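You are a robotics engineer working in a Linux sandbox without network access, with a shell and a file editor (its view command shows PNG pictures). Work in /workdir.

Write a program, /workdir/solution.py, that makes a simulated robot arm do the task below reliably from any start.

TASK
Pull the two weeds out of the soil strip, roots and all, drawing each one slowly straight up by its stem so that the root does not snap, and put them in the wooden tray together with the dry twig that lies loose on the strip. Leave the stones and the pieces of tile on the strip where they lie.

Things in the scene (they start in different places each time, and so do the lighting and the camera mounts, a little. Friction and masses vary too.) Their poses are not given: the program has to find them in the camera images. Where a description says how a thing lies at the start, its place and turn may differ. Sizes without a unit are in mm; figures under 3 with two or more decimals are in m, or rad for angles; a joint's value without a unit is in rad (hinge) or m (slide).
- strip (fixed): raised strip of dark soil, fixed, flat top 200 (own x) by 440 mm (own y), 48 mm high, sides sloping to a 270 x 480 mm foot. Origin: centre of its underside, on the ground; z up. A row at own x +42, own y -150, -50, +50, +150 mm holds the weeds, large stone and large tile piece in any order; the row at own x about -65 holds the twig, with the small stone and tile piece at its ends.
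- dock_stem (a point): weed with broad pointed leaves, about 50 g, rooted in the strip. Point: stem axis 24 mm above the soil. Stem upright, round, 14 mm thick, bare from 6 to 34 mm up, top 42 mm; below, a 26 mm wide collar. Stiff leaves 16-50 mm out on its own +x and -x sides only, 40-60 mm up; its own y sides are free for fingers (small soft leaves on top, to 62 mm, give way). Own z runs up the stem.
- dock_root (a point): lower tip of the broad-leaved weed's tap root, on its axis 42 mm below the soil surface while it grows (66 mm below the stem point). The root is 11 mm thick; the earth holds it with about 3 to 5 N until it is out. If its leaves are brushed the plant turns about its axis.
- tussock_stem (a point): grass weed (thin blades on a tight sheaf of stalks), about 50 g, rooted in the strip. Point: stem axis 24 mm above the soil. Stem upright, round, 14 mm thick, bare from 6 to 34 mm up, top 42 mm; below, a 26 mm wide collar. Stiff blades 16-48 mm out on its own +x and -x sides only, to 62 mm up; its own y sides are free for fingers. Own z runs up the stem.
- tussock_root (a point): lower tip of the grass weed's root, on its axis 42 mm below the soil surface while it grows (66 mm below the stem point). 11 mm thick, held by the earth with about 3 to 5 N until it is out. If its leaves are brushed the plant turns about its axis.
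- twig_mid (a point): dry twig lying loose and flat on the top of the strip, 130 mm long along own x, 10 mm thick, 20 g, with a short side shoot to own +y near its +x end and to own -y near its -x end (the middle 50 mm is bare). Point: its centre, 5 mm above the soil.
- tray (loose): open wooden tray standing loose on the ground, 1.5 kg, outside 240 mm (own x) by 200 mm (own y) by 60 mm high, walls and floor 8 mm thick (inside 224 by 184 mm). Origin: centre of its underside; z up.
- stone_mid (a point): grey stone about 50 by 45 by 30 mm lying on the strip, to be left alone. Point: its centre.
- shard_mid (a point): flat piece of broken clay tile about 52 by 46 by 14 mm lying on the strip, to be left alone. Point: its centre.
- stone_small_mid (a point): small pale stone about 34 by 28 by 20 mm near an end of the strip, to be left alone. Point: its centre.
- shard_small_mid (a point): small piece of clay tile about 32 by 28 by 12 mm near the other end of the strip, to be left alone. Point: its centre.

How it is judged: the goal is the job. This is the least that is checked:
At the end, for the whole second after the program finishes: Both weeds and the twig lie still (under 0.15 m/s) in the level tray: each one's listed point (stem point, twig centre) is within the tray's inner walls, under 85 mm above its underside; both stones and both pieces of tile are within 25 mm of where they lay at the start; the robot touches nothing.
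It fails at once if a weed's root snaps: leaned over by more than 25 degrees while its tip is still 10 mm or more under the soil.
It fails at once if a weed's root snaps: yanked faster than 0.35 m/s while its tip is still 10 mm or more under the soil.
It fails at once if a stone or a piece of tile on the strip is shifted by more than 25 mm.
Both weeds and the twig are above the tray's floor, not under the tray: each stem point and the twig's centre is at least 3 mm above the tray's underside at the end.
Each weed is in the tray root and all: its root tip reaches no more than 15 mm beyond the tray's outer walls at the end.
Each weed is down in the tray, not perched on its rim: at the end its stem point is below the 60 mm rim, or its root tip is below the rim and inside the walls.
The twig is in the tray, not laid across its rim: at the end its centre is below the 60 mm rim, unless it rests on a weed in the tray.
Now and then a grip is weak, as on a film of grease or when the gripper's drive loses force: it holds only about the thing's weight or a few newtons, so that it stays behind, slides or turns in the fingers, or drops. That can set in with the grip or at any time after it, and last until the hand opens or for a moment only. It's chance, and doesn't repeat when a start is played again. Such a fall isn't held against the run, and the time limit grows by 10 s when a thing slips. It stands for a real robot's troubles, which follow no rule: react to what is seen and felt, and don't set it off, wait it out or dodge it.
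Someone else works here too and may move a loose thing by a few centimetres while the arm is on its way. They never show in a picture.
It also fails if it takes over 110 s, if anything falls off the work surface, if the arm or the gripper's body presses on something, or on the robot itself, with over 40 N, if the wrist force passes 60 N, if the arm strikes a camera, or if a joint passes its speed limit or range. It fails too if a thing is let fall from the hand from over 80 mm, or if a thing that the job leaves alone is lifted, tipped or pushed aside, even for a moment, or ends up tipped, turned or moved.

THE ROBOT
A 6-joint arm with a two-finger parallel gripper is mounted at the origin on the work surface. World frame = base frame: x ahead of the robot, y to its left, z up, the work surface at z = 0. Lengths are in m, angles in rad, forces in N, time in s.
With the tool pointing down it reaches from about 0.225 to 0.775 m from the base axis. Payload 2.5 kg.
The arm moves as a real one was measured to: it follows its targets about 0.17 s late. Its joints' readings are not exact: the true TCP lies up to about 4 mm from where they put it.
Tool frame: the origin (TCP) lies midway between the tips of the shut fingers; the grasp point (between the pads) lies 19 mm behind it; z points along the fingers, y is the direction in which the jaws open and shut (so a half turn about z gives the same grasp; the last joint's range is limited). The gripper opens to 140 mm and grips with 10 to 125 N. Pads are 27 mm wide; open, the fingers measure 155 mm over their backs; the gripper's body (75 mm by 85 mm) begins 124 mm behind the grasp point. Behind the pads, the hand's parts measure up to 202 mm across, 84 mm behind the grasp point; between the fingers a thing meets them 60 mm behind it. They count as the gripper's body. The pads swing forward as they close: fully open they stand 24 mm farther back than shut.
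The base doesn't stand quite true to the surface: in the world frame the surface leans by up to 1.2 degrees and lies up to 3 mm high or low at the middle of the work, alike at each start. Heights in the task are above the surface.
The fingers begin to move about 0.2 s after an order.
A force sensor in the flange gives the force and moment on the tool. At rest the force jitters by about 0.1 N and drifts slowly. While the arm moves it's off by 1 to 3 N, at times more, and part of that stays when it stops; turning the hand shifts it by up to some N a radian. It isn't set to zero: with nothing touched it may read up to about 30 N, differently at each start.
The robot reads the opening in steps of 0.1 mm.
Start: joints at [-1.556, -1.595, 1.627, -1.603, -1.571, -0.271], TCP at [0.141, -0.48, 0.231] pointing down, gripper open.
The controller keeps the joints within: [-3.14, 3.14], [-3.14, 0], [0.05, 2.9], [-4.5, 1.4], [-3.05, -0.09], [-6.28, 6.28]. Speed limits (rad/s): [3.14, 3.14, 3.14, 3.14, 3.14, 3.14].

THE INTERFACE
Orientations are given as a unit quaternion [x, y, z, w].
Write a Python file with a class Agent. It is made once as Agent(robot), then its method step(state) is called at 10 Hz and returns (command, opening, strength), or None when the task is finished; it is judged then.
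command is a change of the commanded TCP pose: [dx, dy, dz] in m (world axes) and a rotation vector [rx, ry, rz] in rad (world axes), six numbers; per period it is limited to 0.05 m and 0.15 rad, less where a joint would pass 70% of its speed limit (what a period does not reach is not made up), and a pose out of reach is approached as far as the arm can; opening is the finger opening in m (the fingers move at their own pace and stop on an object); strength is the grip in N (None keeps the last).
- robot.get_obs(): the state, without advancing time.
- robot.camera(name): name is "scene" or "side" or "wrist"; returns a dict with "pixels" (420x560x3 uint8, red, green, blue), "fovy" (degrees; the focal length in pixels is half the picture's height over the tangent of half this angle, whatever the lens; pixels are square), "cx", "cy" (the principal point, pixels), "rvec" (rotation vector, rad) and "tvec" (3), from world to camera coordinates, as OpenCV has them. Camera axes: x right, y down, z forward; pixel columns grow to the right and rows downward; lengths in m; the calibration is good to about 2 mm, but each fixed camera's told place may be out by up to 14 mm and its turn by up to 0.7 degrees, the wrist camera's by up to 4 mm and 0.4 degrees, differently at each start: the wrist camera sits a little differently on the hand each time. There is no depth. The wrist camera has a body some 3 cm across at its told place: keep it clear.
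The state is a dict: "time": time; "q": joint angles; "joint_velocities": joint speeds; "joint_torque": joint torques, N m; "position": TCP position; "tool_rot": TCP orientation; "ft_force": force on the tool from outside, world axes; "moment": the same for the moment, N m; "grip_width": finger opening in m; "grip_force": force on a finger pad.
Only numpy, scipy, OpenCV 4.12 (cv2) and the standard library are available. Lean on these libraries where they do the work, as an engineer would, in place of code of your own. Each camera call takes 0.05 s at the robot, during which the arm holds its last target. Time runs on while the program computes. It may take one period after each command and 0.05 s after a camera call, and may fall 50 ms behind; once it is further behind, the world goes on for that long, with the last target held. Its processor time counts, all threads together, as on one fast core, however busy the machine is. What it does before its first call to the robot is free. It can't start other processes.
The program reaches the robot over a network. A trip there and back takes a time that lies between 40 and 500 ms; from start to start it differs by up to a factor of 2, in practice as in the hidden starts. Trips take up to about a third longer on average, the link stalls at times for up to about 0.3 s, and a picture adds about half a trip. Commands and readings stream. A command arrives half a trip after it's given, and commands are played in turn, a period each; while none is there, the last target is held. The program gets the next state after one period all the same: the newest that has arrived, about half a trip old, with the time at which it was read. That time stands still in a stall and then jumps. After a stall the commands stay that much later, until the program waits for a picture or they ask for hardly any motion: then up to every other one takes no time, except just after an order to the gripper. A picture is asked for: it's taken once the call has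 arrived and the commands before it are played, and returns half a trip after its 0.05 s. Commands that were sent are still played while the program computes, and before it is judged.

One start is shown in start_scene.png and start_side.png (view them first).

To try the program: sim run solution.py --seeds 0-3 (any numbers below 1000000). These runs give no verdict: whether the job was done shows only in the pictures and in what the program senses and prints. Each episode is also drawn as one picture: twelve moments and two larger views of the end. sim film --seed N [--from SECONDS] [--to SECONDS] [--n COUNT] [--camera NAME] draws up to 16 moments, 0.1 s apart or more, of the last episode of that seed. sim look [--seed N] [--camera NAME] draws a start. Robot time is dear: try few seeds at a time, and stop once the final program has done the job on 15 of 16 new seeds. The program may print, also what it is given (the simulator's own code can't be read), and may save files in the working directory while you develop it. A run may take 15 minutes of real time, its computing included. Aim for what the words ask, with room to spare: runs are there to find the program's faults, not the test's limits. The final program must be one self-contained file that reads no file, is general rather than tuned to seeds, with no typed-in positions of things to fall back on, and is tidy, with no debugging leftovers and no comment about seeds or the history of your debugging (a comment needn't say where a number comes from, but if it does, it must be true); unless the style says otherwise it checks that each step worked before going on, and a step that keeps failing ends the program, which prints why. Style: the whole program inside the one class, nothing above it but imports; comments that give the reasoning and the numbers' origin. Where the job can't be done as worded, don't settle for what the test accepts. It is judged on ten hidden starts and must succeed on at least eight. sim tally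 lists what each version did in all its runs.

```bash
cd /workdir; ls -la; sim --help; nproc; python3 -c "import cv2,scipy,numpy;print(cv2.__version__,scipy.__version__,numpy.__version__)"
```

View /workdir/start_scene.png

View /workdir/start_side.png

```text
total 732
drwxr-xr-x  3 agent agent   4096 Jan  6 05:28 .
drwxr-xr-x 23 root  root    4096 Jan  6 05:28 ..
drwxr-xr-x  2 agent agent   4096 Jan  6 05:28 pics
-rw-r--r--  1 agent agent 391482 Jan  1  1970 start_scene.png
-rw-r--r--  1 agent agent 342522 Jan  1  1970 start_side.png
usage: sim [-h] {run,look,film,tally} ...

positional arguments:
  {run,look,film,tally}

options:
  -h, --help            show this help message and exit
4
4.12.0 1.16.1 2.3.5
```

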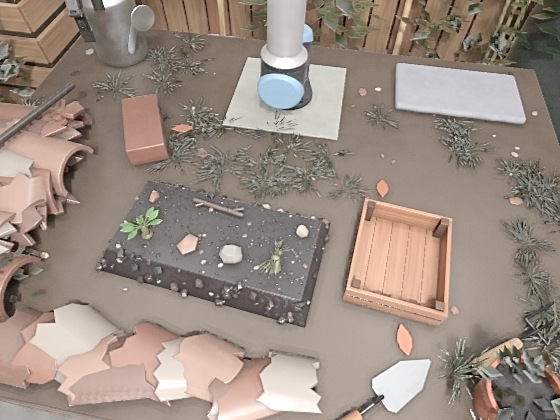

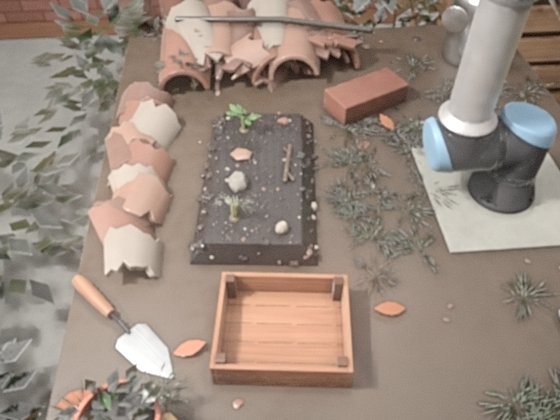

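```bash
cd /workdir; for c in run look film tally; do sim $c --help; done; for s in 0 1 2 3 4 5; do sim look --seed $s; done; ls pics
```

```text
usage: sim run [-h] [--seeds SEEDS] [--film] program

positional arguments:
  program

options:
  -h, --help     show this help message and exit
  --seeds SEEDS
  --film
usage: sim look [-h] [--seed SEED] [--camera CAMERA]

options:
  -h, --help       show this help message and exit
  --seed SEED
  --camera CAMERA
usage: sim film [-h] [--seed SEED] [--from START] [--to STOP] [--n N]
                [--camera CAMERA]

options:
  -h, --help       show this help message and exit
  --seed SEED
  --from START
  --to STOP
  --n N
  --camera CAMERA
usage: sim tally [-h] [program]

positional arguments:
  program

options:
  -h, --help  show this help message and exit
picture: /workdir/pics/look_1.png
picture: /workdir/pics/look_2.png
picture: /workdir/pics/look_3.png
picture: /workdir/pics/look_4.png
picture: /workdir/pics/look_5.png
picture: /workdir/pics/look_6.png
look_1.png
look_2.png
look_3.png
look_4.png
look_5.png
look_6.png
```

```bash
cd /workdir; python3 -c "
import cv2,numpy as np
I=[cv2.imread(f'pics/look_{i}.png') for i in range(1,7)]
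print(I[0].shape)
cv2.imwrite('m.png',np.vstack([np.hstack(I[:3]),np.hstack(I[3:])]) if I[0].shape[1]<700 else np.vstack(I))"
```

View /workdir/m.png

```text
(420, 560, 3)
```

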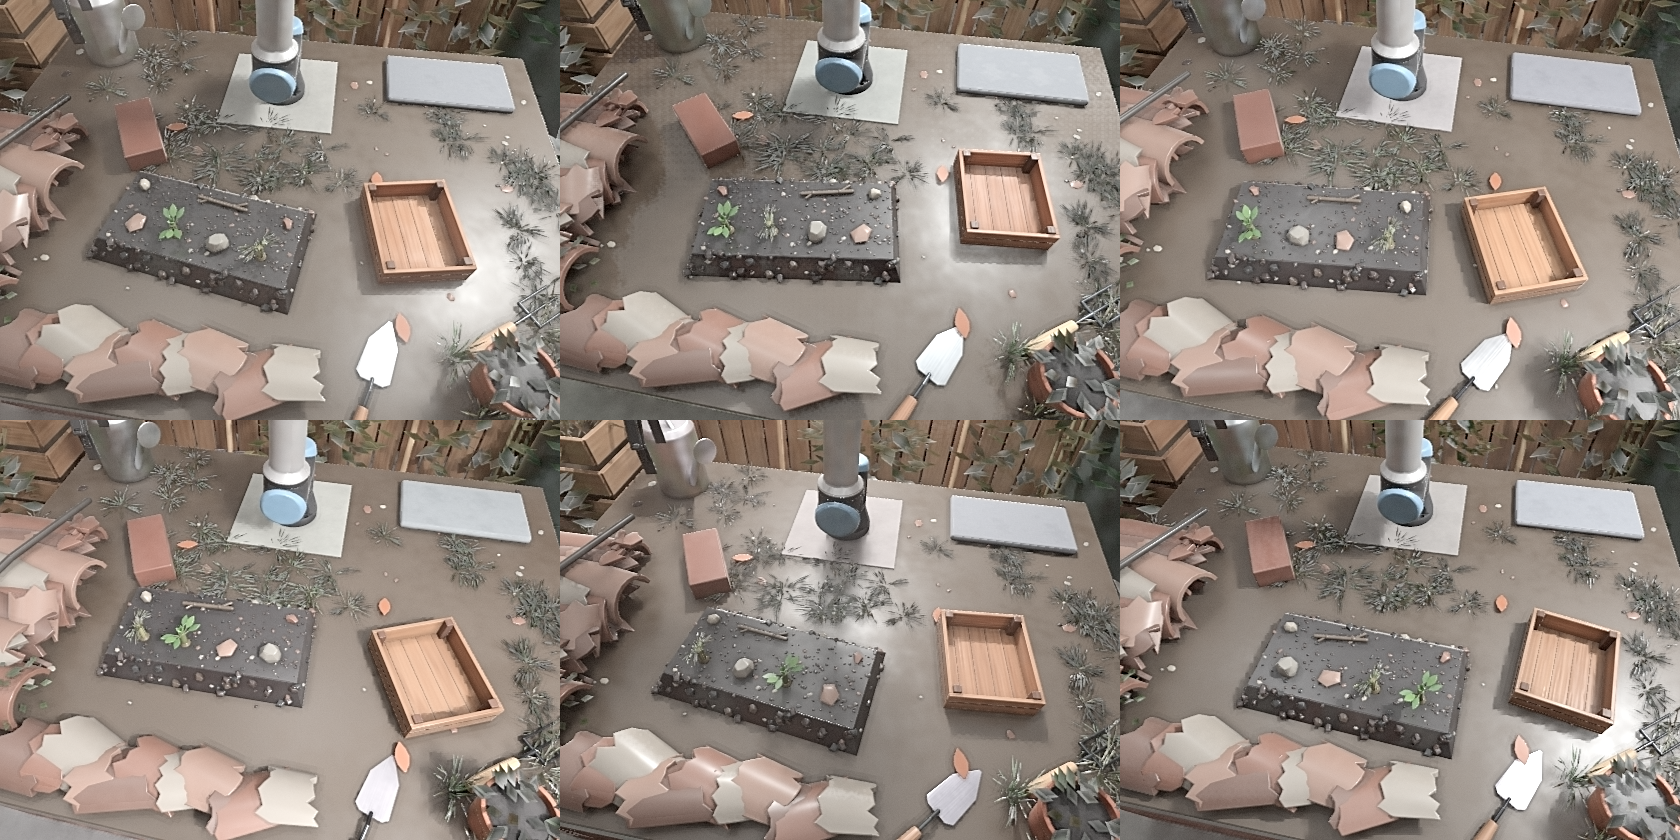

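```bash
cd /workdir; mkdir -p d; cat > probe.py <<'E'
import numpy as np, cv2, pickle, time
from scipy.spatial.transform import Rotation as R
class Agent:
    def __init__(s, robot):
        s.r=robot; s.g=s.run(); s.log=[]
    def step(s, st):
        s.st=st
        return next(s.g,None)
    def run(s):
        np.set_printoptions(precision=4,suppress=True)
        print(s.st)
        for n in ['scene','side','wrist']:
            c=s.r.camera(n); s.log.append((n,c,s.r.get_obs()))
            Rm=R.from_rotvec(c['rvec']).as_matrix(); C=-Rm.T@np.array(c['tvec'])
            print(n,{k:v for k,v in c.items() if k!='pixels'},C,Rm, s.r.get_obs()['time'])
        T=R.from_quat(s.st['tool_rot']).as_matrix()
        print(T, T.T@(C-s.st['position']), T.T@Rm.T)
        pickle.dump(s.log,open('d/p0.pkl','wb'))
        cv2.imwrite('w.png',c['pixels'][...,::-1])
        yield np.zeros(6),0.14,None
E
sim run probe.py --seeds 0
```

View /workdir/w.png

```text
seed 0: ran (2.22 s)
  peaks (forces smoothed over 0.04 s; joint_speed as a share of its limit): {'wrist_N': 0.03, 'joint_speed': 0.0}
  printed:
    {'time': 0.0, 'q': array([-1.5563, -1.5945,  1.6272, -1.6035, -1.5708, -0.2713]), 'joint_velocities': array([-0.    , -0.0003, -0.0001, -0.0012, -0.0001, -0.0001]), 'joint_torque': array([ -0.1161, -22.8637, -23.6873,  -2.6713,  -0.0354,   0.0161]), 'position': array([ 0.141 , -0.4797,  0.2312]), 'tool_rot': array([ 0.8006, -0.5992, -0.    ,  0.    ]), 'ft_force': array([ 3.2353,  5.6267, -9.387 ]), 'moment': array([ 0.1915, -0.0224,  0.0539]), 'grip_force': 0.0, 'grip_width': 0.14003000000000002}
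    scene {'fovy': 57.79594822550965, 'cx': 278.7359615239691, 'cy': 210.65653870049942, 'rvec': array([ 1.7649,  2.0293, -0.6048]), 'tvec': array([ 0.0039, -0.375 ,  1.2149])} [0.9749 0.1261 0.8064] [[-0.137   0.9906  0.0058]
     [ 0.8258  0.1174 -0.5516]
     [-0.5471 -0.0707 -0.8341]] 0.1917
    side {'fovy': 42.215158676244165, 'cx': 284.334530054544, 'cy': 207.77880741671356, 'rvec': array([ 0.1057,  2.8929, -1.1679]), 'tvec': array([ 0.498 , -0.0327,  1.2725])} [0.5544 0.87   0.8967] [[-0.9975  0.0703 -0.0067]
     [ 0.0552  0.7178 -0.6941]
     [-0.0439 -0.6927 -0.7199]] 0.4333
    wrist {'fovy': 61.02817227131071, 'cx': 281.37383514128845, 'cy': 206.1243309204716, 'rvec': array([-0.4392,  3.0616,  0.3281]), 'tvec': array([-0.0144,  0.4597,  0.5666])} [ 0.1468 -0.5504  0.4563] [[-0.9596 -0.2812  0.001 ]
     [-0.2746  0.9379  0.2121]
     [-0.0606  0.2032 -0.9773]] 0.6833
    [[ 0.2819 -0.9594 -0.    ]
     [-0.9594 -0.2819 -0.    ]
     [ 0.      0.     -1.    ]] [ 0.0694  0.0143 -0.2251] [[-0.0007 -0.9773 -0.2121]
     [ 1.     -0.0009  0.0009]
     [-0.001  -0.2121  0.9773]]
seed 0 drawn, picture: /workdir/pics/film_1_0.png
1 run
```

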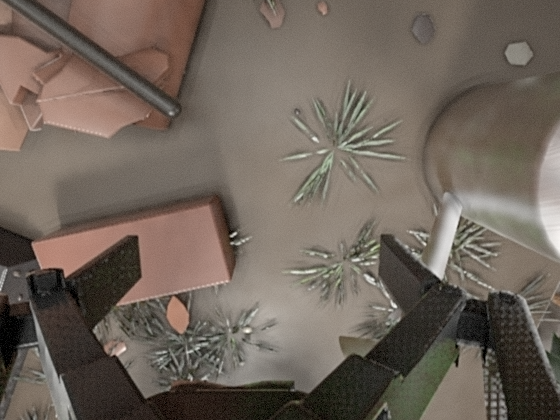

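```bash
cd /workdir; cat > u.py <<'E'
import numpy as np, cv2, pickle
from scipy.spatial.transform import Rotation as R
np.set_printoptions(precision=4,suppress=True,linewidth=150)
def K(c):
    f=210/np.tan(np.radians(c['fovy'])/2); return np.array([[f,0,c['cx']],[0,f,c['cy']],[0,0,1]])
def proj(c,P):
    P=np.asarray(P,float); Q=(P@R.from_rotvec(c['rvec']).as_matrix().T+c['tvec'])@K(c).T
    return Q[...,:2]/Q[...,2:]
def ortho(c,z,x0,x1,y0,y1,res):
    X,Y=np.meshgrid(np.arange(x0,x1,res),np.arange(y0,y1,res),indexing='ij')
    uv=proj(c,np.stack([X,Y,0*X+z],-1)).astype(np.float32)
    return cv2.remap(c['pixels'],uv[...,0],uv[...,1],cv2.INTER_CUBIC)
def save(n,im): cv2.imwrite(n,np.ascontiguousarray(im[...,::-1]))
def grid(L,n):
    L=list(L)
    while len(L)%n: L.append(L[0]*0)
    return np.vstack([np.hstack(L[i:i+n]) for i in range(0,len(L),n)])
E
python3 -c "
from u import *
L=pickle.load(open('d/p0.pkl','rb'))
save('m.png',np.vstack([ortho(L[i][1],0.048,0.2,0.8,-0.5,0.6,0.001) for i in (0,1)]))"
```

View /workdir/m.png

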